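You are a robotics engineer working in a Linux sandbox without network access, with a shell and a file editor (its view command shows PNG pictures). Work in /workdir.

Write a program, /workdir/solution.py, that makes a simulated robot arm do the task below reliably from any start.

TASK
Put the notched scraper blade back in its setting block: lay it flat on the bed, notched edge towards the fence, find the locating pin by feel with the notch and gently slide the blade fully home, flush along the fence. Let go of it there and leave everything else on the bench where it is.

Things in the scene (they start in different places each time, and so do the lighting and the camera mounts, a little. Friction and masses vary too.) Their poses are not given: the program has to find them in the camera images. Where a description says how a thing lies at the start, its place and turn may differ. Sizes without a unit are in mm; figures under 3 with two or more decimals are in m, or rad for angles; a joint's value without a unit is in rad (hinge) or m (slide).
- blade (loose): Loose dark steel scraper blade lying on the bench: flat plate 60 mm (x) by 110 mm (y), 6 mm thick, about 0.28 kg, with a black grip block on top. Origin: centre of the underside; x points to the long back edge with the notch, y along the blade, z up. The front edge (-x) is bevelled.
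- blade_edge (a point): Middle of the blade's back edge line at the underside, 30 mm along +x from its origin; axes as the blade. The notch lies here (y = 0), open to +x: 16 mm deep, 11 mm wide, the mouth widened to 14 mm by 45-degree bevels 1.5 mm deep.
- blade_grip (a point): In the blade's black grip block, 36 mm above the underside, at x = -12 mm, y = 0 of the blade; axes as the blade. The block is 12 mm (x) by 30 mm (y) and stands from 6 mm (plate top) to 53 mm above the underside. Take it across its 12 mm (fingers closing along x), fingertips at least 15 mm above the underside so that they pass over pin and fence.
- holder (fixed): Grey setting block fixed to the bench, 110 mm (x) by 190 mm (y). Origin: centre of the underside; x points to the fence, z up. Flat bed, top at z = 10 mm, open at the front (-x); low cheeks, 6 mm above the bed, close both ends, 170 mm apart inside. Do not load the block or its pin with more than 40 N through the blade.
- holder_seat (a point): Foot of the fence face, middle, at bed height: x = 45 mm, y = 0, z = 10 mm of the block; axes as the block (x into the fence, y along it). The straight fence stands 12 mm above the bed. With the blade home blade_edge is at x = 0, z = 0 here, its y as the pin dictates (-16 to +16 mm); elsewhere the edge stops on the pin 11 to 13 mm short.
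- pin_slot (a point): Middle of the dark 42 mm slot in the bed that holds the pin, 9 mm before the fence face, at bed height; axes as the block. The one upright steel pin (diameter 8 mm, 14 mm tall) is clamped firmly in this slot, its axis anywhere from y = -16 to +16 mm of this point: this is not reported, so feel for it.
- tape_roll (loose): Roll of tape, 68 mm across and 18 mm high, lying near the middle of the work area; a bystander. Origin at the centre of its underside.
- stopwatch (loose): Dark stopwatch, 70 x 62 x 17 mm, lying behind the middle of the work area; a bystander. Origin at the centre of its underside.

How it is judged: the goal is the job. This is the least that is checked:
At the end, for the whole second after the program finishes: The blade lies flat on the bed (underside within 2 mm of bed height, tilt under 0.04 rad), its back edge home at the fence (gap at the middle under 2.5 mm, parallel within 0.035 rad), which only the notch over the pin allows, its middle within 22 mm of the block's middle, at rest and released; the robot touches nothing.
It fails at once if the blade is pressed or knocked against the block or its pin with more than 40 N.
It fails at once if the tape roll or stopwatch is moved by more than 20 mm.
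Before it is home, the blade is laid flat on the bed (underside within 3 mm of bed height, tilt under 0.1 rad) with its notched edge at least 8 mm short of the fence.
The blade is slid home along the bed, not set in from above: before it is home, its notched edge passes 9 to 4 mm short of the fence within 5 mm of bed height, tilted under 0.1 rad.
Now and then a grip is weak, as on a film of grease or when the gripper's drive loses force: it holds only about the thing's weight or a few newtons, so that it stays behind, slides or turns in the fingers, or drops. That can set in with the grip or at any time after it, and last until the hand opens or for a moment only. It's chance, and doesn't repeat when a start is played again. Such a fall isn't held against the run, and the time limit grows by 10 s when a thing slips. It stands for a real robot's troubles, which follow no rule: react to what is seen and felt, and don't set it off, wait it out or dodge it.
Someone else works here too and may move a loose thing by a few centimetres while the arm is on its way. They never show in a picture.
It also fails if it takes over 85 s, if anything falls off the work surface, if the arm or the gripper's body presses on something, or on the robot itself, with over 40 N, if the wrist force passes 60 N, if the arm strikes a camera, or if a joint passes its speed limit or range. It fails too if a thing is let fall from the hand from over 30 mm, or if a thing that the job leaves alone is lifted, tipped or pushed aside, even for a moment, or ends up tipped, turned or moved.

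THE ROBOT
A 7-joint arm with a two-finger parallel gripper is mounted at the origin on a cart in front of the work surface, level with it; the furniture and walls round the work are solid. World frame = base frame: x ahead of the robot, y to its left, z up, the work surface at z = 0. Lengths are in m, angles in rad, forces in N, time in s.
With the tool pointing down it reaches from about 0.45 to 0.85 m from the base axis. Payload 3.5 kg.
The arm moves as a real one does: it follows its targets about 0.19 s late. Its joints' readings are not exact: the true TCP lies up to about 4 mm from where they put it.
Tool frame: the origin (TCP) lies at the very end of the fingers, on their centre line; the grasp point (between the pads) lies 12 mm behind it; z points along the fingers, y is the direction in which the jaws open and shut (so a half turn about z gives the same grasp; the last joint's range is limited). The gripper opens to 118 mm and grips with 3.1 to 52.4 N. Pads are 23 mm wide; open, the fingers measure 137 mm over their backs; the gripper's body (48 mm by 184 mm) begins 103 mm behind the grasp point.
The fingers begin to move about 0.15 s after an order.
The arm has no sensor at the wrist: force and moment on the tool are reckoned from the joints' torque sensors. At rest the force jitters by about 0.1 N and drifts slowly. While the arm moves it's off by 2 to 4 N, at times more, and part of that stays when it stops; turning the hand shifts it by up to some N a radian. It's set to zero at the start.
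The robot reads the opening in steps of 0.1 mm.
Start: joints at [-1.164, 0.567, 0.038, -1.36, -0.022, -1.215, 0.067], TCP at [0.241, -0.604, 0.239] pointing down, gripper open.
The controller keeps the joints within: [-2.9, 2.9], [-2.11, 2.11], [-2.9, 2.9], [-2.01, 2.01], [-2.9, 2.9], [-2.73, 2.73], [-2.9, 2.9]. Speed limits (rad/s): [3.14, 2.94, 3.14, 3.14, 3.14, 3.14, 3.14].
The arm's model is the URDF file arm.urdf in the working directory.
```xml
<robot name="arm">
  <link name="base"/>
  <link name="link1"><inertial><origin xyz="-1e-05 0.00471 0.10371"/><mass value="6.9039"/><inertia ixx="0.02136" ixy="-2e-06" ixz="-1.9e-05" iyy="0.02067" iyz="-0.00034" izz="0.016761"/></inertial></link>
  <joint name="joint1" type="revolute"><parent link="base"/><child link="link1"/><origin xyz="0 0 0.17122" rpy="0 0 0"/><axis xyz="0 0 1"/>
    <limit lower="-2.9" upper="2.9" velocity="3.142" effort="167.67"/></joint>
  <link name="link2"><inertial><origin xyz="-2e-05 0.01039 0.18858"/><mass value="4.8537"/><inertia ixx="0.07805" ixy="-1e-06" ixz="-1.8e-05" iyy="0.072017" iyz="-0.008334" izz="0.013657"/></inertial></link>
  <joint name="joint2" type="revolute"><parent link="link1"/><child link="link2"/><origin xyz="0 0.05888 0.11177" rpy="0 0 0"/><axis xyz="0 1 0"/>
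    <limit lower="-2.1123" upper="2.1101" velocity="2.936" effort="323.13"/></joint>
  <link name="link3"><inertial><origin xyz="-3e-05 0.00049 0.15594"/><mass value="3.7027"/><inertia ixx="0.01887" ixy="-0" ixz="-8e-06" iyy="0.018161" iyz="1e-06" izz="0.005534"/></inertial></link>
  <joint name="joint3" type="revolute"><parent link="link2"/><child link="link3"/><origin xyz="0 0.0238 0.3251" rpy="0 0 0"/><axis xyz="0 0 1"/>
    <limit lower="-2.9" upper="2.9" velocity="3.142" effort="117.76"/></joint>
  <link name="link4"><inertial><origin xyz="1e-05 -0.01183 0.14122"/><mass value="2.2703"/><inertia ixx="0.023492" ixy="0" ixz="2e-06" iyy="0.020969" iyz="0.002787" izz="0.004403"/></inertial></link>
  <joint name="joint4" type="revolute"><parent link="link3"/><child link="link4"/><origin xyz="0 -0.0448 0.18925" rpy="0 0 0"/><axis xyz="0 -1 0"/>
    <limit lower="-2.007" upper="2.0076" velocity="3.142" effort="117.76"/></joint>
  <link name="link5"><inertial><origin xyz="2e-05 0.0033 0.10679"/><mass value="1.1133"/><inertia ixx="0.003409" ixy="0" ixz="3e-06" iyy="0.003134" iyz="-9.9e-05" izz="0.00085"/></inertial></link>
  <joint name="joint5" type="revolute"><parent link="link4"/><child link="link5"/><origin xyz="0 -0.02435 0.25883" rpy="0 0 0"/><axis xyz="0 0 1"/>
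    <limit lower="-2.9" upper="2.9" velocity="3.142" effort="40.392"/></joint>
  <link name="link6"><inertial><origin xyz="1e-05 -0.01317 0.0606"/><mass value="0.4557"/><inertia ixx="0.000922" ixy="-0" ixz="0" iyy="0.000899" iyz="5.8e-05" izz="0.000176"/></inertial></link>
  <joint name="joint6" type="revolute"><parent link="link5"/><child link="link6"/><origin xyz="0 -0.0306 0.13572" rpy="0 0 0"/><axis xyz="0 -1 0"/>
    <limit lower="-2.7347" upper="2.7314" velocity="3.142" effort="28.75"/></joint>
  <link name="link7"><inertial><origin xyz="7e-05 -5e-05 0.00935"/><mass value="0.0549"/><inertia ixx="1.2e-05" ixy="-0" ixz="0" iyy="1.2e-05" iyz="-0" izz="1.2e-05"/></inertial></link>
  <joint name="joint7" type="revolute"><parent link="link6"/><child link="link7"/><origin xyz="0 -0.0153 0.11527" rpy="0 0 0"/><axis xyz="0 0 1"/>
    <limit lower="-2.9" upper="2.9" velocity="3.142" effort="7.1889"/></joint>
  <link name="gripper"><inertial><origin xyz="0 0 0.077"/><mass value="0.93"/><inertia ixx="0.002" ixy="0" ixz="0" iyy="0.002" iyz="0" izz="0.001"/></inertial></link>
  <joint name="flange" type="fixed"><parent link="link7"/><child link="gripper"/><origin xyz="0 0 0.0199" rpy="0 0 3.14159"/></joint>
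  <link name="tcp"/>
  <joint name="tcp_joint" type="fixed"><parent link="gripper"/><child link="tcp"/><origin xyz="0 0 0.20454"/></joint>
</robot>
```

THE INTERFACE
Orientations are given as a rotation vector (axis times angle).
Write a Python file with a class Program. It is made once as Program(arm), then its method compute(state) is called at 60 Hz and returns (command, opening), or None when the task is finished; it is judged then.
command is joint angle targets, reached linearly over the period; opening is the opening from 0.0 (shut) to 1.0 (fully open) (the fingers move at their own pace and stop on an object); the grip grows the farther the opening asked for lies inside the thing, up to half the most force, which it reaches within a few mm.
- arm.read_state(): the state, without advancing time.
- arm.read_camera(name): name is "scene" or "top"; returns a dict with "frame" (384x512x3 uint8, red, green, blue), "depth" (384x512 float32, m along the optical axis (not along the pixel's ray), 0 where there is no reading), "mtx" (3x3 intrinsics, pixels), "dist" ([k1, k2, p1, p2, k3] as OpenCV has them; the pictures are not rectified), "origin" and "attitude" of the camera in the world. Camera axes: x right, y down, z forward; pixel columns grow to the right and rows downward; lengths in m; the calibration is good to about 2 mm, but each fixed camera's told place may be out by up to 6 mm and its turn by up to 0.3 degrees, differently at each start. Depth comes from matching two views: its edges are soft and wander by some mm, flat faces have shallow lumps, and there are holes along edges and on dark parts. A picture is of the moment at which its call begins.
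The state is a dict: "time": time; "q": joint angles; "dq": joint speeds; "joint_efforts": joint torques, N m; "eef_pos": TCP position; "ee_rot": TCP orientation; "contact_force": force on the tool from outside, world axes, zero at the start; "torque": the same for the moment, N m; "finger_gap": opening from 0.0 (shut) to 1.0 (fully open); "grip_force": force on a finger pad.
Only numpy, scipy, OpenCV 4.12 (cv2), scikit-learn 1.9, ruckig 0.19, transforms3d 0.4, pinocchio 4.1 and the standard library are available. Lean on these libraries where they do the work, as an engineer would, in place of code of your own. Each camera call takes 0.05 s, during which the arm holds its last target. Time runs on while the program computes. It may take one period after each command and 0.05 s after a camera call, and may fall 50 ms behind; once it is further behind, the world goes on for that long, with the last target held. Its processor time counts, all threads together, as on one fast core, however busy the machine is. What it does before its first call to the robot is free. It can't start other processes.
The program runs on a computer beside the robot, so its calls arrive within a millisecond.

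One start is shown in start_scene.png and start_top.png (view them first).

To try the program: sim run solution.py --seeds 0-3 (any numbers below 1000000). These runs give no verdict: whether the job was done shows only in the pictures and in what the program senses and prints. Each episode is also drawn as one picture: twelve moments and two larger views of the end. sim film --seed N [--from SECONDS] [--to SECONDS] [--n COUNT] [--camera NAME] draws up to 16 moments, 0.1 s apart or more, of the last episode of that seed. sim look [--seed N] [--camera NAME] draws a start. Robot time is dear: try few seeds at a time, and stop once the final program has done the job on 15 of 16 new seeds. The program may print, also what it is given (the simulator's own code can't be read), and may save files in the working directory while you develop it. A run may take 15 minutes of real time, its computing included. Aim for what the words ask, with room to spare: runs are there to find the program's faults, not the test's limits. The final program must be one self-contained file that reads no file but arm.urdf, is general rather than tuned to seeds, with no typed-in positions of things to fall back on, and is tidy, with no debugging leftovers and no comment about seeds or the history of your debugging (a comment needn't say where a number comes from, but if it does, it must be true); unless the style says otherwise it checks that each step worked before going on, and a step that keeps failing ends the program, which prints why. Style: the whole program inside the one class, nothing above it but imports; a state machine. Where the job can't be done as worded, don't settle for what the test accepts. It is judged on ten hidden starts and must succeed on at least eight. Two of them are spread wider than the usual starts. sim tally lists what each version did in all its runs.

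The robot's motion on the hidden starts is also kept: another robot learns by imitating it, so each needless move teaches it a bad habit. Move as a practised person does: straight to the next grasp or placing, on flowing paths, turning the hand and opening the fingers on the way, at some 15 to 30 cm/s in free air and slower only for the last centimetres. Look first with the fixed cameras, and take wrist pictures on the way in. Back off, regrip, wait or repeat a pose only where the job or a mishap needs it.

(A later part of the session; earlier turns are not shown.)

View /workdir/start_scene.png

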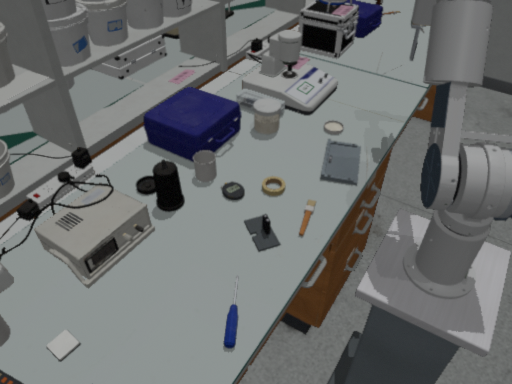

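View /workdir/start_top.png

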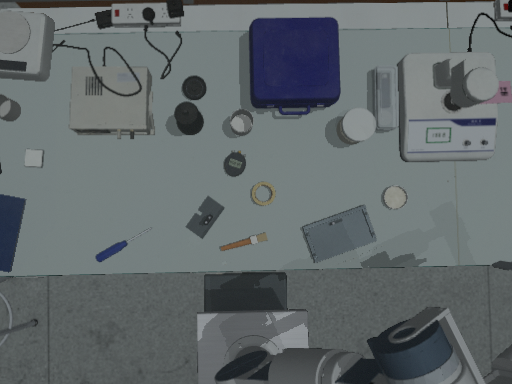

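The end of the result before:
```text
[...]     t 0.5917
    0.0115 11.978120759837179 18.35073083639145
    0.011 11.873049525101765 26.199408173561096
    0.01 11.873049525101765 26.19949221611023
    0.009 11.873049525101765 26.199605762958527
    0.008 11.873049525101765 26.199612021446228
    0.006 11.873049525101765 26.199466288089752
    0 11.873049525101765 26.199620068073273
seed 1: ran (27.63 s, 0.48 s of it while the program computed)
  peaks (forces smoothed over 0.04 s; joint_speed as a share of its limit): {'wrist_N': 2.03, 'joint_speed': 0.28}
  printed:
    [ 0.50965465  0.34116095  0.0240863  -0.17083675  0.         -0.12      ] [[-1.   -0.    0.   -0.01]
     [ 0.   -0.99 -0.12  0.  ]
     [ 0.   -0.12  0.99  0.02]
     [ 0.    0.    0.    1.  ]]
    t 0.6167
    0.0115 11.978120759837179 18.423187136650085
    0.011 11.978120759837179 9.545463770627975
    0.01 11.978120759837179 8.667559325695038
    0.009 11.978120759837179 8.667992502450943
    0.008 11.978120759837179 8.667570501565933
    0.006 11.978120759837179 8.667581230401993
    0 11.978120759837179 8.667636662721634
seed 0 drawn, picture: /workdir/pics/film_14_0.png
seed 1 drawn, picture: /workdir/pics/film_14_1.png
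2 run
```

```bash
cd /workdir; ls data; cat > plot.py <<'E'
import cv2,numpy as np
def plot(t,panels,fn,W=1600,H=240):
    out=[];C=[(0,0,220),(0,150,0),(220,0,0),(0,160,200),(200,0,200),(150,150,0),(0,0,0)]
    for name,Y in panels:
        Y=np.array(Y).reshape(len(t),-1);im=np.full((H,W,3),255,'u1');lo,hi=Y.min(),Y.max()+1e-6
        fx=lambda x:60+(x-t[0])/(t[-1]-t[0])*(W-70);fy=lambda y:H-15-(y-lo)/(hi-lo)*(H-30)
        for x in np.arange(np.ceil(t[0]),t[-1]): cv2.line(im,(int(fx(x)),0),(int(fx(x)),H),(220,)*3);cv2.putText(im,'%d'%x,(int(fx(x)),H-2),0,.4,0)
        for y in np.linspace(lo,hi,5): cv2.line(im,(60,int(fy(y))),(W,int(fy(y))),(220,)*3);cv2.putText(im,'%.2f'%y,(0,int(fy(y))),0,.4,0)
        for j in range(Y.shape[1]): cv2.polylines(im,[np.c_[fx(t),fy(Y[:,j])].astype('i4')],False,C[j%7],1,cv2.LINE_AA)
        cv2.putText(im,name,(70,14),0,.5,0);out.append(im)
    cv2.imwrite(fn,np.vstack(out))
E
cat > p1.py <<'E'
import pickle;from plot import *
L,P,B,_,_=pickle.load(open('data/probe_536.pkl','rb'));R=B[:3,:3]
plot(L[:,0],[('F',L[:,8:11]@R),('M',L[:,11:14]@R),('dq',L[:,17:24]),('v',np.gradient(L[:,5:8],L[:,0],axis=0)),('gap',L[:,[14,16]]*1e3)],'a.png')
L=L[L[:,1]>=4];c=(L[:,2:5]-L[0,2:5])@R*1e3;m=(L[:,5:8]-L[0,2:5])@R*1e3
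plot(L[:,0],[('F',L[:,8:11]@R),('M',L[:,11:14]@R)]+[('xyz'[i],np.c_[c[:,i],m[:,i]]) for i in range(3)]+[('gap,grip',L[:,14:16]*[1e3,1])],'b.png')
E
python p1.py
```

View /workdir/a.png

View /workdir/b.png

View /workdir/pics/film_14_1.png

```text
probe_391.pkl
probe_536.pkl
s0.pkl
s1.pkl
s10.pkl
s11.pkl
s2.pkl
s3.pkl
s4.pkl
s5.pkl
s6.pkl
s7.pkl
s8.pkl
s9.pkl
```

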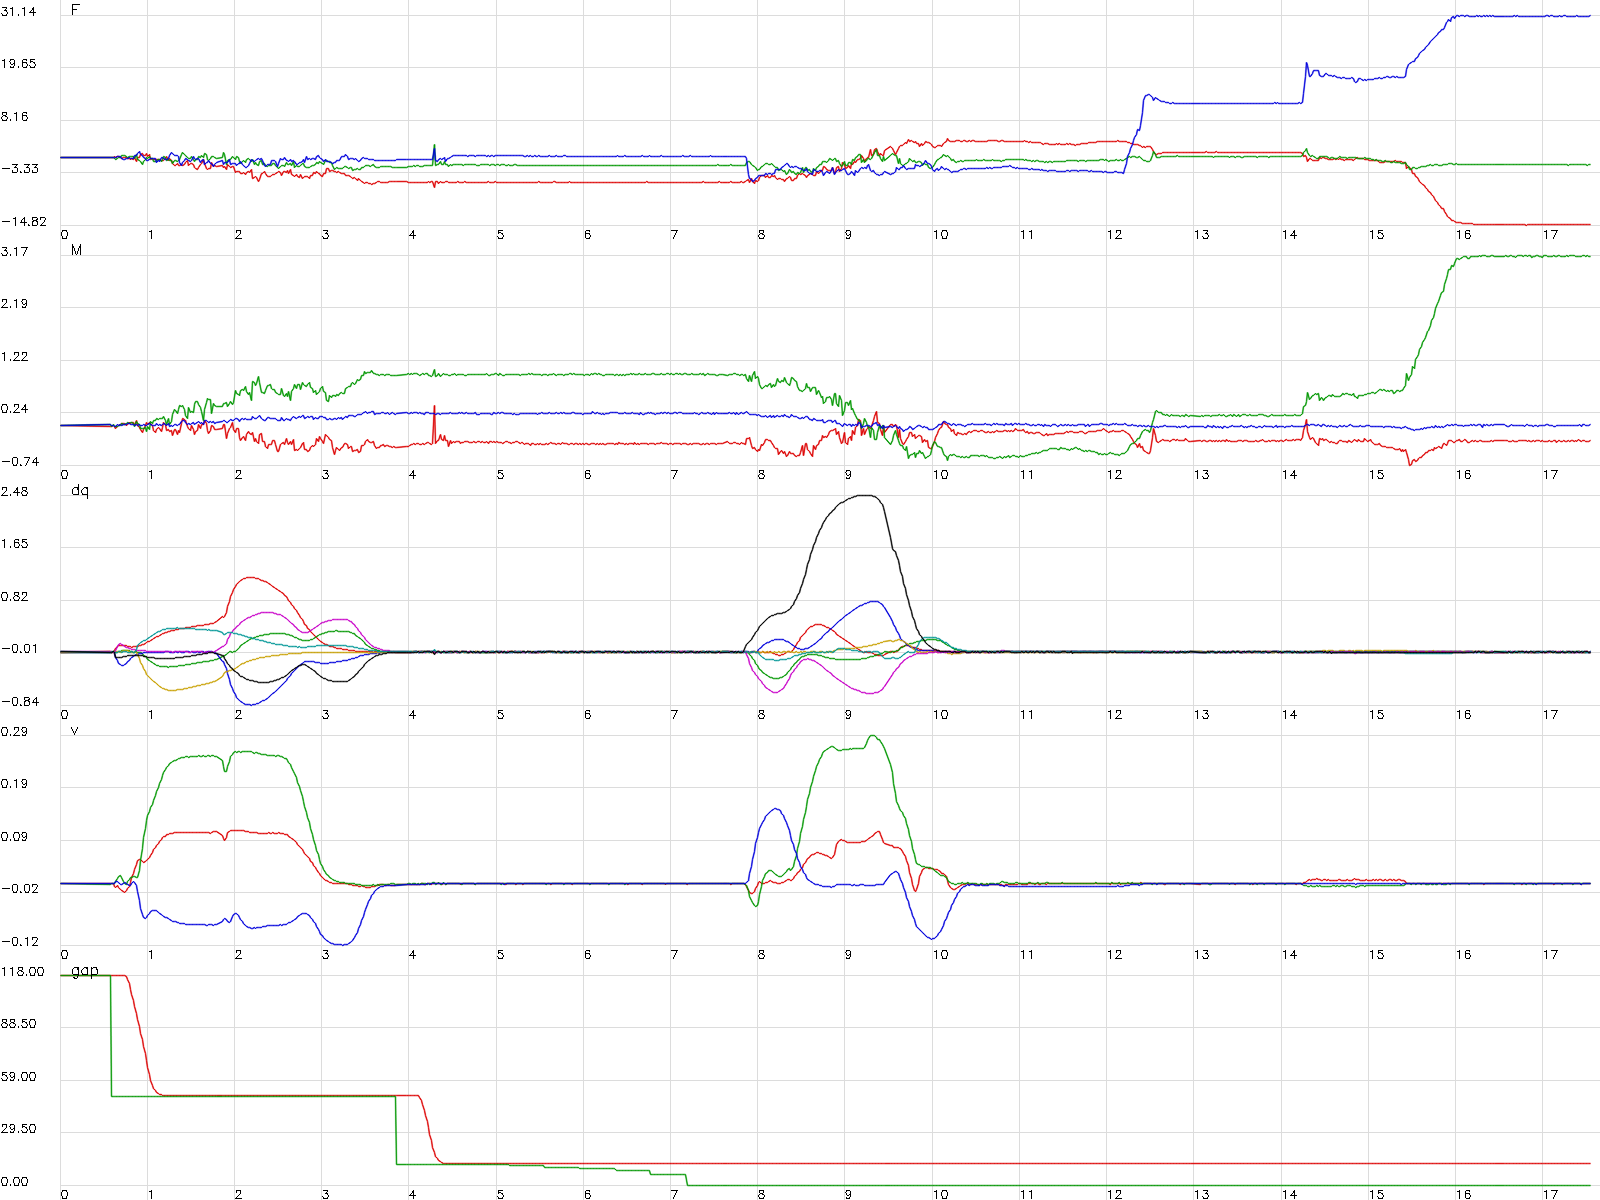

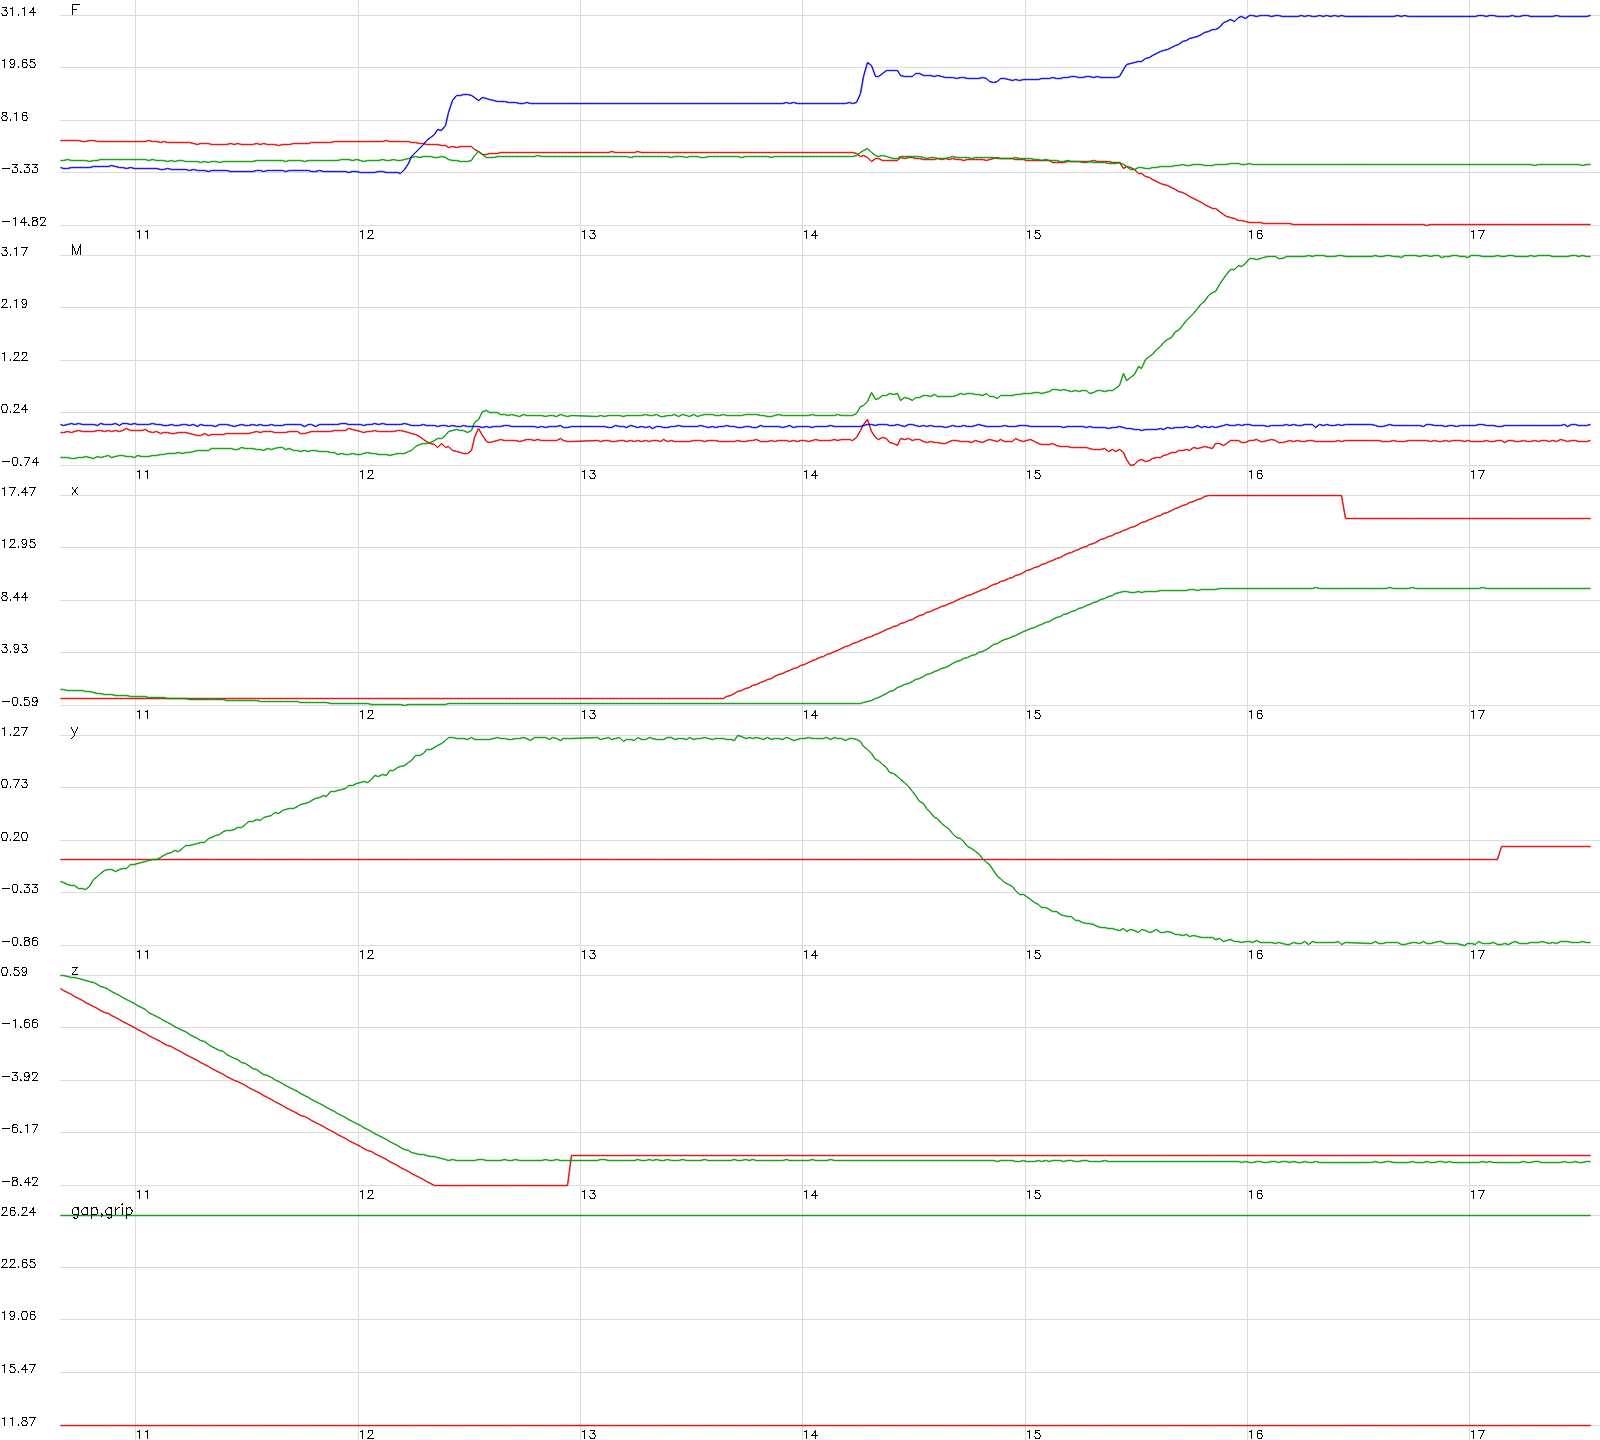

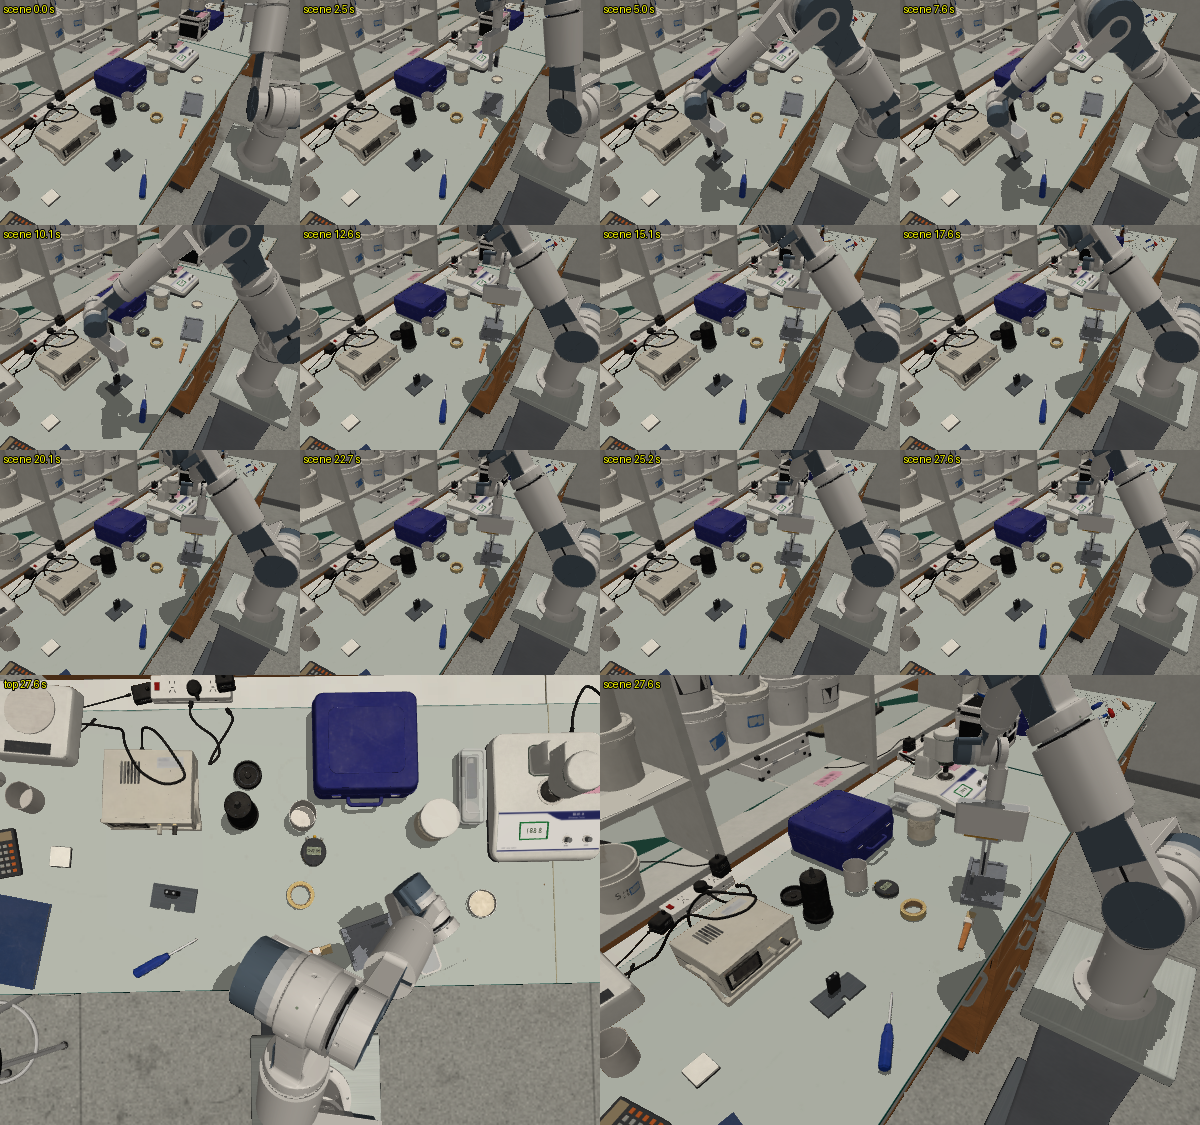

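```bash
cd /workdir; cat > head.txt <<'E'
import itertools
from collections import Counter, deque
from types import SimpleNamespace

import cv2
import numpy as np
import pinocchio as pin
import ruckig
from scipy.spatial.distance import cdist
from scipy.spatial.transform import Rotation


class Program:
    """Lays the scraper blade on its setting block, feels for the pin and slides the blade home.

    A state machine: survey, approach, descend, grasp, carry, lay, slide, release, inspect.
    If the edge stops on the pin, slide hands over to sweep until the notch takes the pin.
    A mishap leads through recover (and search, if the blade fell) to a new grasp.
    """

    # Block and blade, each in its own frame (m, N).
    BED_Z = 0.010
    FENCE_X = 0.045
    PIN_X = 0.036
    PIN_TOP = 0.024
    PIN_RANGE = 0.016
    PIN_GAP = 0.013  # edge to fence when the edge rests on the pin
    EDGE_X = 0.030
    HALF_LENGTH = 0.055
    GRIP_POINT = (-0.012, 0.0, 0.036)
    GRIP_WIDTH = 0.012
    BLADE_WEIGHT = 2.7

    # Robot.
    PERIOD = 1 / 60
    LAG = 0.19
    CAMERA_TIME = 0.05
    FULL_OPENING = 0.118
    PAD_DEPTH = 0.012
    TOOL_IN_HAND = np.array([[0, 1, 0, 0], [1, 0, 0, 0], [0, 0, -1, 0], [0, 0, 0, 1.0]])
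    EASY_REACH = 0.515  # any closer to the base and the elbow has to swing out
    JOINT_SPARE = np.array([0.1, 0.1, 0.1, 0.03, 0.1, 0.1, 0.2])

    # Free motion.
    TRAVEL_SPEED = 0.28
    LIFT_SPEED = 0.16
    DESCENT_SPEED = 0.12
    TURN_RADIUS = 0.2  # a radian of turn takes as long as this much travel
    BRAKE_TIME = 0.3
    BLEND_TIME = 0.3
    HOVER_Z = 0.090
    LOOK_INTERVAL = 0.6
    READY_OPENING = 0.048
    GRIP_OPENING = 0.007

    # Contact.
    LAY_GAP = 0.025
    HOME_GAP = 0.004  # tells the fence from the pin, allowing for the cameras' error
    CREEP_HEIGHT = 0.007
    CREEP_SPEED = 0.008
    SLIDE_SPEED = 0.013
    SWEEP_SPEED = 0.008
    FIRM_GRIP = 20.0
    BED_FORCE = 5.5
    PUSH_FORCE = 10.0
    BUMP_FORCE = 14.0
    MAX_FORCE = 30.0
    MAX_TRIES = 4

    def __init__(self, arm):
        cv2.setNumThreads(1)
        self.arm = arm
        self.model = pin.buildModelFromUrdf("arm.urdf")
        self.data = self.model.createData()
        self.tcp = self.model.getFrameId("tcp")
        self.joint_limit = self.model.upperPositionLimit - 0.015
        self.blade_shape = self._blade_shape()
        self.block_shape = self._block_shape()
        self.camera_fix = {"top": np.eye(4), "scene": np.eye(4)}

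        self.block = None  # pose
        self.blade = None  # pose in which it last lay
        self.pin_y = None  # best guess so far, along the slot
        self.obstacles = None  # points on the taller things on the bench
        self.grip = None  # planned pose of the hand in the blade's frame
        self.held = None  # measured pose of the blade in the hand's frame
        self.offset = np.zeros(3)  # the cameras' position of the hand less the arm's own
        self.pick = self.lay = None  # places of the hand
        self.force_zero = np.zeros(3)
        self.bed_level = None  # height of the hand with the blade on the bed
        self.sweep_ends = []
        self.history = deque(maxlen=24)
        self.mishaps = Counter()

        self.state = arm.read_state()
        self.now = self.state["time"]
        self.q = np.array(self.state["q"])
        self.anchor = self._place_of(self._hand(), 0.0, self.q[2])
        self.strokes = []
        self.opening = self.FULL_OPENING
        self._enter(self._survey)

    def compute(self, state):
        self.state, self.now = state, state["time"]
        self.history.append(np.r_[state["eef_pos"], state["contact_force"]])
        self.step()
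        if self.step is None:
            return None
        ahead = self.now + self.PERIOD
        if ahead >= self.next_look:  # lead into the hold that the coming picture causes
            ahead += self.CAMERA_TIME / 2
        q, _ = self._solve_joints(self._place_at(ahead), self.q)
        self.q = np.clip(q, -self.joint_limit, self.joint_limit)
        return self.q, self.opening / self.FULL_OPENING

    # ------------------------------------------------------------------ states

    def _enter(self, step, look_at=np.inf):
        self.step, self.entered, self.next_look = step, self.now, look_at

    def _finish(self, message):
        print(message)
        self._enter(None)

    def _may_retry(self, reason):
        """Count a mishap, and end the program if it keeps happening."""
        self.mishaps[reason] += 1
        if self.mishaps[reason] >= self.MAX_TRIES:
            self._finish(f"Giving up after {self.MAX_TRIES} tries: {reason}.")
            return False
        print(f"{self.now:.1f} s: {reason}; trying again.")
        return True

    def _start_over(self, reason):
        """Stop and let go; only for when the blade is lost or is resting on something."""
        if self._may_retry(reason):
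            self._brake()
            self.opening = self.READY_OPENING
            self._enter(self._recover)

    def _survey(self):
        """Find block and blade with both cameras while the arm is out of the way."""
        top, scene = self._look("top"), self._look("scene")
        blocks, blades = self._find_block(top, scene), self._find_blade(top, scene)
        if blocks is None or blades is None:
            self._may_retry(f"the {'block' if blocks is None else 'blade'} is not to be seen")
            return
        self.block, self.blade = self._align_cameras([top, scene], blocks, blades)
        self.pin_y = self._guess_pin(top)
        self.obstacles = self._find_obstacles(top)
        self._head_for_blade()

    def _head_for_blade(self, grips=None):
        if not self._plan_grip(grips or self._possible_grips()):
            self._finish("Giving up: no grip reaches both the blade and the block.")
            return
        self.now = self.arm.read_state()["time"]
        self.opening = self.READY_OPENING
        here = self._destination()
        shift = self.pick - here
        astride = (np.abs(np.r_[shift[:3] @ self.blade[:3, :3], shift[3]])
                   < [0.012, 0.025, 0.035, 0.4]).all()
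        if astride:
            self._stroke(shift, self.DESCENT_SPEED / 2)
            self._enter(self._descend)
            return
        hover, up = self.pick.copy(), self.blade[:3, 2]
        hover[:3] += up / up[2] * (self._clear_height(here, self.pick) - self.pick[2])
        self._travel(hover)
        self._enter(self._approach, self._next_approach_look())

    def _next_approach_look(self):
        left = self._time_to_go() - self.BLEND_TIME
        return self.now + (self.LOOK_INTERVAL if left > 1.5 * self.LOOK_INTERVAL else left)

    def _blade_was_moved(self):
        """Take a fresh look at the lying blade, and note its new pose if it has been moved."""
        for camera in ("scene", "top"):
            seen = self._track_blade(self._look(camera), self.blade)
            if seen is not None:
                change = np.linalg.inv(self.blade) @ seen
                if np.linalg.norm(change[:3, 3]) < 0.004 and abs(self._yaw(change)) < 0.08:
                    return False
                print(f"{self.now:.1f} s: the blade has been moved; following it.")
                self.blade = seen
                return True
        return False

    def _approach(self):
        """Travel to above the blade, keeping an eye on it."""
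        if self.now < self.next_look:
            return
        if self._blade_was_moved():
            self._head_for_blade([self.grip] + self._possible_grips())
        elif self._time_to_go() > self.BLEND_TIME:
            self.next_look = self._next_approach_look()
        else:
            self._stroke(self.pick - self._destination(), self.DESCENT_SPEED)
            self._enter(self._descend, self.now + 0.2)

    def _descend(self):
        """Lower the open fingers round the grip block."""
        if self._force_change()[2] > self.BUMP_FORCE:
            self._halt()
            self._stroke([0, 0, 0.03], self.LIFT_SPEED)
            self._start_over("the fingers met something on the way down")
        elif self.now >= self.next_look:
            self.next_look = np.inf
            if self._blade_was_moved():
                self._brake()
                self._head_for_blade([self.grip] + self._possible_grips())
        elif self._time_to_go() < -0.05:
            self.opening = self.GRIP_OPENING
            self._enter(self._grasp)

    def _grasp(self):
        """Close the fingers, then check the grip by feel and by eye."""
        if not self._grip_is_firm():
            if self.now - self.entered > 1.2:
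                self._start_over("the fingers found no firm grip")
            return
        felt = self._hand() @ np.linalg.inv(self.grip)
        seen = self._track_blade(self._look("scene"), self.blade)
        if seen is not None:
            self.blade = seen
        # The fingers have centred the blade across its width, so any misfit there is the
        # cameras' and the arm's disagreement; the rest is where the blade sits in the hand.
        misfit = self._apply(np.linalg.inv(felt), self.blade[:3, 3])
        if abs(misfit[1]) > 0.010:
            self._start_over("the grip is off centre")
            return
        self.offset += misfit[0] * felt[:3, 0]
        self.held = np.linalg.inv(self.grip) @ self._pose(misfit * [0, 1, 1], [0, 0, 0])
        if self._ready_to_slide(self.blade):
            self.force_zero = self.history[0][3:] - [0, 0, self.BLADE_WEIGHT]
            self._begin_slide()
            return
        self.lay = self._place_of(self._lay_pose() @ np.linalg.inv(self.held), *self.lay[[3, 6]])
        hover = self.lay.copy()
        hover[2] = self._clear_height(self.pick, self.lay)
        self._enter(self._carry, self._travel(hover).end - self.BLEND_TIME - self.CAMERA_TIME)

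    def _carry(self):
        """Take the blade to the block and, on arrival, see how it hangs in the hand."""
        lifted = self._carried()[2, 3] - self.blade[2, 3]
        if self._grip_is_lost():
            self._start_over("the blade slipped out of the fingers")
        elif lifted < 0.008 and self.now - self.entered < 0.5 and not self._grip_is_firm():
            self._halt()
            self._start_over("the grip went weak")
        elif self.now >= self.next_look:
            aside, droop = self._carry_error(self._look("scene"))
            self.offset[:2] += aside
            self.lay[:2] -= aside
            shift = self.lay - self._destination()
            shift[2] = min(0.0, shift[2] + self.CREEP_HEIGHT + droop)
            self._stroke(shift, self.DESCENT_SPEED)
            self._enter(self._lay)

    def _lay(self):
        """Lower the blade until the bed takes its weight, and see where it has come to lie."""
        if self._grip_is_lost():
            self.blade = self._on_bed(self._carried())
            self._halt()
            self._start_over("the blade slipped out of the fingers")
            return
        height = self._carried()[2, 3] - self.BED_Z
        creeping = self._time_to_go() < 0.05
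        if self._force_change()[2] < (4.0 if creeping else 8.0) and height > -0.007:
            self.anchor[2] -= creeping * self.CREEP_SPEED * self.PERIOD
            return
        if self._time_to_go() > -self.LAG:
            self._halt()
        else:
            self.anchor[2] += self.CREEP_SPEED * self.LAG
        self.force_zero = np.array(self.history)[:12, 3:].mean(0)
        felt, scene = self._on_bed(self._carried()), self._look("scene")
        seen = self._track_blade(scene, felt)
        self.blade = felt if seen is None else seen
        if abs(height) > 0.004 or (seen is not None and self._roll_seen(scene, seen) > 0.08):
            self._start_over("the blade has shifted in the fingers")
            return
        self.offset += self.blade[:3, 3] - felt[:3, 3]
        self._begin_slide()

    def _begin_slide(self):
        self.bed_level = self.state["eef_pos"][2]
        skew = self._wrap(self._yaw(self._carried()) - self._yaw(self.block))
        self._stroke([0, 0, 0, -skew], self.DESCENT_SPEED / 2)
        self._enter(self._slide)

    def _slide(self):
        """Slide towards the fence, letting the pin steer the notch."""
        if not self._contact_is_sound(time_limit=8.0):
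            return
        gap, y = self._notch(self._carried())
        side_force = self._force()[1]
        nudge = side_force - np.clip(side_force, -2.5, 2.5)
        if nudge and gap < self.PIN_GAP + 0.002:
            self.pin_y = y
            self._feel(0.001 * nudge)
        else:
            lining_up = abs(self.pin_y - y) > max(0.002, gap - self.PIN_GAP - 0.003)
            self._feel(2.5 * (self.pin_y - y), pace=0.3 if lining_up else 1.0)
        if not self._is_stopped():
            return
        if gap < self.HOME_GAP:
            self.blade = self._on_bed(self._carried())
            self.opening = self.READY_OPENING
            self._enter(self._release)
        elif gap > self.PIN_GAP - 0.005:
            first = np.sign(nudge or y or 1.0) * (self.PIN_RANGE + 0.004)
            self.sweep_ends = [first, -first]
            self.stop_gap = gap
            self._enter(self._sweep)

    def _sweep(self):
        """Draw the edge lightly along the pin until the notch gives way to it."""
        if not self._contact_is_sound(time_limit=14.0):
            return
        gap, y = self._notch(self._carried())
        self.stop_gap = max(self.stop_gap, gap)
        way = np.sign(self.sweep_ends[0])
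        ease = np.clip((9.0 + way * self._force()[1]) / 4.0, -1, 1)
        sunk = (self.stop_gap - gap) / 0.003
        self._feel(way * ease * self.SWEEP_SPEED * (1 - 0.6 * sunk))
        if sunk > 1:
            self.pin_y = y
            self._enter(self._slide)
        elif way * (y - self.sweep_ends[0]) > 0:
            self.sweep_ends.pop(0)
            if not self.sweep_ends:
                self._back_off("the notch did not find the pin")

    def _release(self):
        """Open the fingers and, once they are clear, lift the hand away."""
        if self.state["finger_gap"] * self.FULL_OPENING > 0.6 * self.READY_OPENING:
            self._stroke([0, 0, 0.07], self.LIFT_SPEED)
            self._enter(self._inspect)
        elif self.now - self.entered > 2.0:
            self._finish("Giving up: the fingers do not open.")

    def _inspect(self):
        """See that the blade has stayed home."""
        if self._time_to_go() > -self.LAG:
            return
        seen = self._track_blade(self._look("scene"), self.blade)
        if seen is not None and self._is_home(seen):
            self._finish("The blade is home.")
        else:
            self._start_over("the blade is not seen to be home")

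    def _recover(self):
        """Look for the blade where it last lay; failing that, clear the cameras' view."""
        if self.now - self.entered < 0.45 or self._time_to_go() > 0:
            return
        scene = self._look("scene")
        seen = self._track_blade(scene, self.blade)
        if (seen is not None and np.linalg.norm(seen[:3, 3] - self.blade[:3, 3]) < 0.015
                and self._roll_seen(scene, seen) < 0.08):
            self.blade = seen
            self._head_for_blade()
            return
        here = self._destination()
        self.blade = self._pose([*here[:2], 0], [0, 0, 0])
        bearing = np.arctan2(here[1], here[0]) - 0.5
        self._travel(np.r_[0.54 * np.cos(bearing), 0.54 * np.sin(bearing), 0.15,
                           here[3] - 0.5, 0, 0, here[6]])
        self._enter(self._search)

    def _search(self):
        """Find a fallen blade with both cameras; it may lie aslant on something."""
        if self._time_to_go() > 0:
            return
        seen = self._find_fallen_blade([self._look("top"), self._look("scene")])
        if seen is None:
            self._may_retry("the blade is not to be seen lying grip up")
        elif self._is_home(seen):
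            self._finish("The blade is home.")
        else:
            self.blade = seen
            self._head_for_blade()

    # ------------------------------------------------------------------ touch

    def _grip_is_firm(self):
        width = self.state["finger_gap"] * self.FULL_OPENING
        return self.state["grip_force"] > self.FIRM_GRIP and abs(width - self.GRIP_WIDTH) < 0.001

    def _grip_is_lost(self):
        return self.state["finger_gap"] * self.FULL_OPENING < self.GRIP_WIDTH - 0.002

    def _force(self):
        """Force of the block on the blade, in the block's axes."""
        return (np.array(self.history)[-2:, 3:].mean(0) - self.force_zero) @ self.block[:3, :3]

    def _force_change(self):
        """Force now less the force a moment ago, which takes out the estimate's slow error."""
        forces = np.array(self.history)[:, 3:]
        return forces[-2:].mean(0) - forces[:12].mean(0)

    def _is_stopped(self):
        """Whether the blade is being pushed and no longer moves on."""
        advance = (self.history[-1] - self.history[-18])[:3] @ self.block[:3, 0]
        return (self.now - self.entered > 0.5 and advance < 0.0004
                and -self._force()[0] > 0.75 * self.PUSH_FORCE)

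    def _feel(self, sideways, pace=1.0):
        """One period of compliant motion: lightly down, lightly forward, sideways as told."""
        force = self._force()
        velocity = np.array([0.0013 * pace * (force[0] + self.PUSH_FORCE), sideways,
                             0.0004 * (force[2] - self.BED_FORCE)])
        velocity = velocity.clip(-self.SLIDE_SPEED, self.SLIDE_SPEED)
        self.anchor[:3] += self.block[:3, :3] @ velocity * self.PERIOD

    def _contact_is_sound(self, time_limit):
        """Watch grip, force and progress while the blade is on the bed; back off if one fails."""
        if not self._grip_is_firm() or self.state["eef_pos"][2] < self.bed_level - 0.004:
            self._back_off("the grip went weak")
        elif np.linalg.norm(self._force()) > self.MAX_FORCE:
            self._back_off("the blade jammed")
        elif self.now - self.entered > time_limit:
            self._back_off("the blade does not slide home")
        else:
            return True
        return False

    def _back_off(self, reason):
        self.blade = self._on_bed(self._carried())
        self._halt()
        self._start_over(reason)

    # ------------------------------------------------------------------ blade and block

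    def _carried(self):
        return self._hand() @ self.held

    def _on_bed(self, blade):
        return self._pose([*blade[:2, 3], self.BED_Z], [0, 0, self._yaw(blade)])

    def _lay_pose(self):
        """Short of the pin, in line with the guess at it but well clear of the cheeks."""
        return self.block @ self._pose([self.FENCE_X - self.LAY_GAP - self.EDGE_X,
                                        np.clip(self.pin_y, -0.014, 0.014), self.BED_Z], [0, 0, 0])

    def _notch(self, blade):
        """The notch's distance from the fence and its place along it."""
        x, y, _ = self._apply(np.linalg.inv(self.block) @ blade, [self.EDGE_X, 0, 0])
        return self.FENCE_X - x, y

    def _ready_to_slide(self, blade, skew=0.15):
        gap, y = self._notch(blade)
        return (-self.HOME_GAP < gap < 0.04 and abs(y) < 0.025
                and abs(blade[2, 3] - self.BED_Z) < 0.003 and blade[2, 2] > np.cos(0.06)
                and abs(self._wrap(self._yaw(blade) - self._yaw(self.block))) < skew)

    def _is_home(self, blade):
        return self._ready_to_slide(blade, skew=0.035) and self._notch(blade)[0] < 0.0025

E
python - <<'E'
s=open('head.txt').read()
s=s.replace("        self.sweep_ends = []\n","        self.stop_gap = None  # edge to fence when the edge stopped on the pin\n        self.sweep_ends = []\n",1)
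s=s.replace("self._head_for_blade([self.grip] + self._possible_grips())","self._head_for_blade()").replace("_head_for_blade(self, grips=None)","_head_for_blade(self)").replace("self._plan_grip(grips or self._possible_grips())","self._plan_grip()")
m=open('motion.txt').read()
a=m.index('    def _place_at');b=m.index('    def _bow')
mid=m[a:b].replace("6 - len(shift)","7 - len(shift)").replace('''    def _time_to_go''','''    def _halt(self):
        """Drop all motion and hold the hand where it really is, which takes the load off it."""
        self.anchor = np.r_[self.state["eef_pos"], self._place_at(self.now)[3:]]
        self.strokes = []

    def _time_to_go''')
m='''    # ------------------------------------------------------------------ motion
    # A place is (x, y, z, yaw, pitch, roll, swing): the pose of a frame at the TCP, with z up the
    # fingers and x the way they close, and the angle of joint 3, which swings the elbow out.
    # Moves are strokes that add up, so that overlapping ones blend.

    def _hand(self):
        """The hand's measured pose, in the world as the cameras have it."""
        tool = self._pose(self.state["eef_pos"] + self.offset, self.state["ee_rot"])
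        return tool @ self.TOOL_IN_HAND

    def _place_of(self, hand, near_yaw, swing=0.0):
        yaw, pitch, roll = Rotation.from_matrix(hand[:3, :3]).as_euler("ZYX")
        return np.r_[hand[:3, 3] - self.offset, near_yaw + self._wrap(yaw - near_yaw),
                     pitch, roll, swing]

    def _solve_joints(self, place, q, iterations=4):
        """Newton steps from q towards a place; also says whether they got there."""
        turn = pin.rpy.rpyToMatrix(*place[5:2:-1]) @ self.TOOL_IN_HAND[:3, :3]
        for _ in range(iterations):
            jacobian = pin.computeFrameJacobian(self.model, self.data, q, self.tcp,
                                                pin.LOCAL_WORLD_ALIGNED)
            tool = pin.updateFramePlacement(self.model, self.data, self.tcp)
            error = np.concatenate([place[:3] - tool.translation,
                                    pin.log3(turn @ tool.rotation.T), [place[6] - q[2]]])
            if np.abs(error).max() < 1e-5:
                return q, True
            rows = np.vstack([jacobian, np.eye(7)[2]])
            step = np.linalg.solve(rows.T @ rows + 1e-6 * np.eye(7), rows.T @ error)
            q = q + step * min(1.0, 0.5 / np.abs(step).max())
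        return q, False

'''+mid+'''    def _path(self, start, end):
        """The straightest way over the bench that keeps far enough from the base.

        Returns points along it and its bulge at the middle.
        """
        s = np.linspace(0, 1, 21)[:, None]
        start, end = start[:2], end[:2]
        outward = (start + end) / np.linalg.norm(start + end)
        nearest = np.linspace(*np.linalg.norm([start, end], axis=1).clip(0, self.EASY_REACH), 21)
        for bulge in np.arange(0, 0.3, 0.005):
            points = start + s * (end - start) + 4 * s * (1 - s) * bulge * outward
            if (np.linalg.norm(points, axis=1) > nearest - 0.012).all():
                break
        return points, np.r_[bulge * outward, np.zeros(5)]

    def _clear_height(self, start, end):
        """A height for the hand at which a carried blade clears everything on the way."""
        near = cdist(self.obstacles[:, :2], self._path(start, end)[0]).min(1) < 0.08
        return np.max(self.obstacles[near, 2] + 0.05, initial=max(self.HOVER_Z, end[2] + 0.055))

    def _travel(self, goal):
        """Head for a place in free air; from lower down the hand rises first."""
        here = self._destination()
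        shift, start = goal - here, self.now
        if shift[2] > 0.01:
            start += 0.6 * self._stroke([0, 0, shift[2]], self.LIFT_SPEED).law.duration
            shift[2] = 0
        return self._stroke(shift, self.TRAVEL_SPEED, start, self._path(here, goal)[1])

    def _reach(self, start, end, q):
        """Joints after a move, or None if out of reach. Gives end the least swing that serves."""
        for point, s in zip(self._path(start, end)[0][5::5], (0.25, 0.5, 0.75, 1.0)):
            q, _ = self._solve_joints(np.r_[point, (start + s * (end - start))[2:]], q, 3)
        for end[6] in np.linspace(0, -1.2, 13):
            q, solved = self._solve_joints(end, q, 6)
            if solved and (np.abs(q) < self.joint_limit - self.JOINT_SPARE).all():
                return q
        return None

    def _plan_grip(self):
        """Choose the way round and the lean of the hand that suit both pick-up and block.

        The hand stays upright if it can; leaning it along the blade reaches closer to the base.
        """
        here, heading = self._place_at(self.now), self._destination()[3]
        least = np.inf
        for lean, half_turn, side in itertools.product(
                (0.0, 0.12, -0.12, 0.24, -0.24, 0.36, -0.36), (0.0, np.pi), (-np.pi, np.pi)):
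            grip = (self._pose(self.GRIP_POINT, [lean, 0, 0])
                    @ self._pose([0, 0, -self.PAD_DEPTH], [0, 0, half_turn]))
            pick = self._place_of(self.blade @ grip, heading + side)
            lay = self._place_of(self._lay_pose() @ grip, pick[3])
            cost = 4 * abs(lean) + 0.15 * abs(pick[3] - heading)
            q = self._reach(here, pick, self.q) if cost < least else None
            if q is not None and self._reach(pick, lay, q) is not None:
                cost += pick[6] ** 2 + lay[6] ** 2
                if cost < least:
                    least, self.grip, self.pick, self.lay = cost, grip, pick, lay
        return least < np.inf

'''
v=open('vis.py').read();v=v[v.index('#<<')+4:v.index('#>>')]
v=''.join(l for l in v.splitlines(True) if '#dbg' not in l)
a=v.index('    def _view(');b=v.index('    @staticmethod\n    def _project')
v=v[:a]+'''    def _look(self, name):
        """Take a picture, and note where the hand is in it."""
        self.state = self.arm.read_state()
        shot = self.arm.read_camera(name)
        self.now = self.arm.read_state()["time"]
        back = self.state["finger_gap"] * self.FULL_OPENING / 2 + 0.013
        hand_boxes = np.array([((back - 0.016, -0.015, -0.003), (back, 0.015, 0.12)),
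                               ((-back, -0.015, -0.003), (0.016 - back, 0.015, 0.12)),
                               ((-0.096, -0.028, 0.11), (0.096, 0.028, 0.2))])
        return SimpleNamespace(
            name=name, pose=self.camera_fix[name] @ self._pose(shot["origin"], shot["attitude"]),
            mtx=shot["mtx"], dist=shot["dist"], depth=shot["depth"],
            image=np.log(shot["frame"].astype(np.float32) + 8),
            to_hand=np.linalg.inv(self._hand()), hand_boxes=hand_boxes)

'''+v[b:]
a=v.index('        if occlusion:');b=v.index('        outward = np.where(first')
v=v[:a]+'''        keep &= ~(self._heights(view, points[None])[0] > points[:, 2] + 0.06)
        keep &= ~self._blocked(self._apply(view.to_hand, points),
                               self._apply(view.to_hand, view.pose[:3, 3]), view.hand_boxes)
'''+v[b:]
v=v.replace(", occlusion=True","")
v+='''
    def _find_obstacles(self, top):
        grid = self._grid(np.arange(0.35, 0.9, 0.005), np.arange(-0.6, 0.6, 0.005), 0)
        heights = np.nan_to_num(self._heights(top, grid)).astype(np.float32)
        heights, eye = cv2.medianBlur(heights, 3), top.pose[:3, 3]
        points = (grid + (eye - grid) * heights[..., None] / eye[2])[
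            (heights > 0.04) & (heights < 0.22)]
        return points[np.linalg.norm(points[:, :2] - self.blade[:2, 3], axis=1) > 0.05]

    def _track_blade(self, view, guess):
        """The blade's pose near a guess, at the guess's height and tilt, or None."""
        pose, match = self._fit([view], self.blade_shape, guess)
        if match < 0.75:
            yaws = self._yaw(guess) + np.linspace(-0.7, 0.7, 13)
            for start in self._candidates(view, self.blade_shape, guess[:3, 3], (0.08, 0.08),
                                          yaws, 2):
                pose, match = max((pose, match), self._fit([view], self.blade_shape, start),
                                  key=lambda item: item[1])
        return pose if match > 0.6 else None

    def _roll_seen(self, view, blade):
        """How far the blade's length appears to be tipped from that of this pose."""
        tipped, _ = self._fit([view], self.blade_shape, blade, (0, 1, 3, 4, 5), (3, 2, 2, 2))
        return abs(tipped[2, 1] - blade[2, 1])

    def _carry_error(self, view):
        """How far the carried blade is to one side of where it should be, and how much lower.

        One camera sees only the sum of both, so it is shared out by what is likely: a small
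        disagreement with the arm, an off-centre grip that has turned with the hand, a slip.
        """
        felt = self._carried()
        seen = self._track_blade(view, felt)
        if seen is None or not self._grip_is_firm():
            return np.zeros(2), 0.025
        ray = felt[:3, 3] - view.pose[:3, 3]
        causes = np.c_[np.eye(2), (felt - self.blade)[:2, 1], ray[:2] / ray[2]]
        spread = np.diag([0.002, 0.002, 0.003, 0.006]) ** 2
        misfit = (seen - felt)[:2, 3]
        shares = spread @ causes.T @ np.linalg.solve(causes @ spread @ causes.T, misfit)
        droop = max(shares[3], 0) + self.HALF_LENGTH * max(self._roll_seen(view, seen) - 0.03, 0)
        return causes[:, :3] @ shares[:3], 1.3 * droop

    def _find_fallen_blade(self, views):
        """The blade's pose, height and tilt included, near where it was lost, or None."""
        yaws = np.linspace(-np.pi, np.pi, 48, endpoint=False)
        starts = self._candidates(views[0], self.blade_shape, self.blade[:3, 3] + [0, 0, 0.008],
                                  (0.2, 0.2), yaws, 3)
        tilts = ((0, 0, 0), (0.25, 0, 0), (-0.25, 0, 0), (0, 0.3, 0), (0, -0.3, 0))
        fits = [self._fit(views, self.blade_shape,
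                          start @ self._pose([0, 0, 0], [0, 0, turn]) @ self._pose([0, 0, 0], tilt),
                          range(6), (6, 4, 3, 3, 2, 2))
                for start, turn, tilt in itertools.product(starts, (0, np.pi), tilts)]
        pose, match = max(fits, key=lambda item: item[1])
        return pose if match > 0.65 and pose[2, 2] > np.cos(0.6) else None
'''
open('solution.py','w').write(s+m+v)
E
cat > dev.txt <<'E'


Base=Program
class Program(Base):
    def __init__(s,arm):
        s.log=[];s.pics=[];s.ev=[];super().__init__(arm)
    def _enter(s,step,*a):
        super()._enter(step,*a);n=step.__name__ if step else 'end';x=''
        if n=='_approach': x='blade %s %.2f block %s %.2f pin %.1f pick %s lay %s'%(s.blade[:3,3].round(3),s._yaw(s.blade),s.block[:2,3].round(3),s._yaw(s.block),s.pin_y*1e3,s.pick[3:].round(2),s.lay[3:].round(2))
        if n in('_carry','_lay'): x='off %s'%(s.offset*1e3).round(1)
        if n in('_slide','_sweep','_release'): x='gap,y %s h %.1f off %s F %s'%((np.array(s._notch(s._carried()))*1e3).round(1),s._carried()[2,3]*1e3-10,(s.offset*1e3).round(1),s._force().round(1))
        if x or n in('_recover','_search'): print('%.2f'%s.now,n,x)
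        s.ev.append((s.now,n))
    def _carry_error(s,v):
        r=super()._carry_error(v);print('   aside',(r[0]*1e3).round(1),'droop %.1f'%(r[1]*1e3));return r
    def _find_fallen_blade(s,vs):
        r=super()._find_fallen_blade(vs);print('fallen',None if r is None else r.round(3)[:3].tolist())
        for v in vs: s.pics.append(('search',v,s.blade if r is None else r))
        return r
    def _track_blade(s,v,g):
        r=super()._track_blade(v,g);s.pics.append((s.step.__name__,v,g if r is None else r))
        if r is None: print('   NOT SEEN',s.step.__name__,v.name)
        elif s.step.__name__=='_inspect': print('   final gap,y',(np.array(s._notch(r))*1e3).round(1),'skew %.3f'%s._wrap(s._yaw(r)-s._yaw(s.block)))
        return r
    def compute(s,st):
        r=super().compute(st)
        s.log.append(np.r_[st['time'],0,s._place_at(s.now)[:3],st['eef_pos'],st['contact_force'],st['torque'],st['finger_gap']*.118,st['grip_force'],s.opening,st['dq'],st['q'],s.q])
        if r is None:
            import pickle
            print('   match',' '.join('%s:%.2f/%.2f'%(n[1:4],s._fit([v],s.blade_shape,p)[1],s._roll_seen(v,p)) for n,v,p in s.pics))
            for _,v,_ in s.pics:
                if v.image.dtype!=np.float16: v.image=v.image.astype('f2')
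            pickle.dump((np.array(s.log),s.pics,s.block,s.ev),open('data/run_%d_%d.pkl'%tuple(np.round(s.block[:2,3]*1e3)),'wb'))
        return r
E
cat solution.py dev.txt > dev.py; sim run dev.py --seeds 0-3
```

```text
seed 0: ran (18.52 s, 0.96 s of it while the program computed)
  peaks (forces smoothed over 0.04 s; joint_speed as a share of its limit): {'wrist_N': 15.43, 'joint_speed': 0.74}
  printed:
    0.61 _approach blade [ 0.426 -0.137  0.   ] 1.21 block [0.536 0.155] -0.34 pin 13.5 pick [-1.93  0.    0.   -0.7 ] lay [-3.48  0.    0.    0.  ]
    4.01 _carry off [-1.3 -3.6 -0. ]
       NOT SEEN _carry scene
       aside [0. 0.] droop 25.0
    5.89 _lay off [-1.3 -3.6 -0. ]
    10.64 _slide gap,y [21.9 16.8] h -0.3 off [ 2.6 -1.6 -0. ] F [-0.5  1.2  5.2]
    12.99 _release gap,y [ 0.1 13.2] h -0.6 off [ 2.6 -1.6 -0. ] F [-10.8   1.9  11.5]
       NOT SEEN _inspect scene
    14.3 s: the blade is not seen to be home; trying again.
    14.29 _recover 
       NOT SEEN _recover scene
    14.81 _search 
    fallen [[0.941, 0.339, -0.002, 0.555], [-0.339, 0.941, 0.005, 0.162], [0.004, -0.004, 1.0, 0.009]]
    The blade is home.
       match app:0.88/0.03 app:0.88/0.03 app:0.85/0.03 des:0.76/0.02 gra:0.71/0.02 car:0.51/0.02 lay:0.63/0.02 ins:0.50/0.00 rec:0.50/0.00 ear:0.94/0.01 ear:0.66/0.00
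seed 1: ran (18.37 s, 0.99 s of it while the program computed)
  peaks (forces smoothed over 0.04 s; joint_speed as a share of its limit): {'wrist_N': 21.09, 'joint_speed': 0.2}
  printed:
    0.62 _approach blade [0.498 0.345 0.   ] 2.97 block [ 0.391 -0.17 ] 0.31 pin -16.0 pick [-0.17  0.   -0.12  0.  ] lay [-2.83  0.   -0.12 -0.6 ]
    5.73 _carry off [ 2.3 -0.4  0. ]
       aside [0.2 2.4] droop 3.0
    8.35 _lay off [2.5 2.1 0. ]
       NOT SEEN _lay scene
    10.37 _slide gap,y [ 24.9 -14. ] h 0.9 off [2.5 2.1 0. ] F [ 1.5  0.5 11. ]
    12.88 _release gap,y [  0.2 -17.5] h 0.8 off [2.5 2.1 0. ] F [-15.4  -6.   12.6]
       NOT SEEN _inspect scene
    14.2 s: the blade is not seen to be home; trying again.
    14.18 _recover 
       NOT SEEN _recover scene
    14.68 _search 
    fallen [[0.952, -0.307, -0.002, 0.409], [0.307, 0.951, -0.018, -0.179], [0.007, 0.016, 1.0, 0.01]]
    The blade is home.
       match app:0.89/0.02 app:0.89/0.02 app:0.89/0.02 app:0.89/0.02 app:0.89/0.02 app:0.91/0.03 des:0.88/0.03 gra:0.97/0.03 car:0.80/0.04 lay:0.51/0.03 ins:0.55/0.03 rec:0.54/0.03 ear:0.79/0.00 ear:0.64/0.01
seed 2: ran (13.52 s, 0.57 s of it while the program computed)
  peaks (forces smoothed over 0.04 s; joint_speed as a share of its limit): {'wrist_N': 16.97, 'joint_speed': 0.52}; upsets: ['blade was moved 19 mm at 2.6 s']
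  printed:
    0.59 _approach blade [ 0.506 -0.091  0.   ] 1.37 block [0.443 0.292] -0.29 pin 5.5 pick [-1.77  0.    0.    0.  ] lay [-3.43  0.    0.    0.  ]
    2.9 s: the blade has been moved; following it.
    2.92 _approach blade [ 0.522 -0.1    0.   ] 1.36 block [0.443 0.292] -0.29 pin 5.5 pick [-1.78  0.    0.    0.  ] lay [-3.43  0.    0.    0.  ]
    4.47 _carry off [0.2 0.9 0. ]
       aside [1.9 1.5] droop 0.8
    6.64 _lay off [2.1 2.4 0. ]
    8.46 _slide gap,y [24.5  7.3] h 0.4 off [3.1 4.  0. ] F [-0.1  0.5  4.6]
    10.84 _release gap,y [0.2 4.4] h 0.1 off [3.1 4.  0. ] F [-13.7   0.8   8.7]
       final gap,y [-0.1  5.1] skew 0.004
    The blade is home.
       match app:0.85/0.03 app:0.84/0.03 app:0.85/0.03 app:0.82/0.03 app:0.82/0.03 des:0.84/0.04 gra:0.89/0.03 car:0.68/0.04 lay:0.95/0.02 ins:0.78/0.01
seed 3: ran (14.46 s, 0.64 s of it while the program computed)
  peaks (forces smoothed over 0.04 s; joint_speed as a share of its limit): {'wrist_N': 15.71, 'joint_speed': 0.33}; upsets: ['blade was moved 25 mm at 3.2 s']
  printed:
    0.60 _approach blade [0.571 0.205 0.   ] -0.61 block [ 0.513 -0.127] 0.06 pin -13.0 pick [-3.76  0.    0.    0.  ] lay [-3.09  0.    0.    0.  ]
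    4.0 s: the blade has been moved; following it.
    4.02 _approach blade [0.559 0.226 0.   ] -0.60 block [ 0.513 -0.127] 0.06 pin -13.0 pick [-3.75  0.    0.    0.  ] lay [-3.09  0.    0.    0.  ]
    5.62 _carry off [ 3.1 -2.1  0. ]
       aside [-1.3 -0.6] droop 0.0
    7.62 _lay off [ 1.8 -2.7  0. ]
    9.32 _slide gap,y [ 23.  -15.6] h 0.6 off [ 3.9 -5.1  0. ] F [-0.6 -0.9  5.4]
    11.72 _release gap,y [  0.6 -13. ] h 0.2 off [ 3.9 -5.1  0. ] F [-10.5  -3.2  12.9]
       final gap,y [ -0.  -10.5] skew 0.029
    The blade is home.
       match app:0.94/0.00 app:0.94/0.00 app:0.94/0.00 app:0.93/0.00 app:0.95/0.00 app:0.93/0.01 des:0.95/0.01 gra:0.90/0.02 car:0.78/0.03 lay:0.65/0.03 ins:0.68/0.02
seed 0 drawn, picture: /workdir/pics/film_18_0.png
seed 1 drawn, picture: /workdir/pics/film_18_1.png
seed 2 drawn, picture: /workdir/pics/film_18_2.png
seed 3 drawn, picture: /workdir/pics/film_18_3.png
4 run
```

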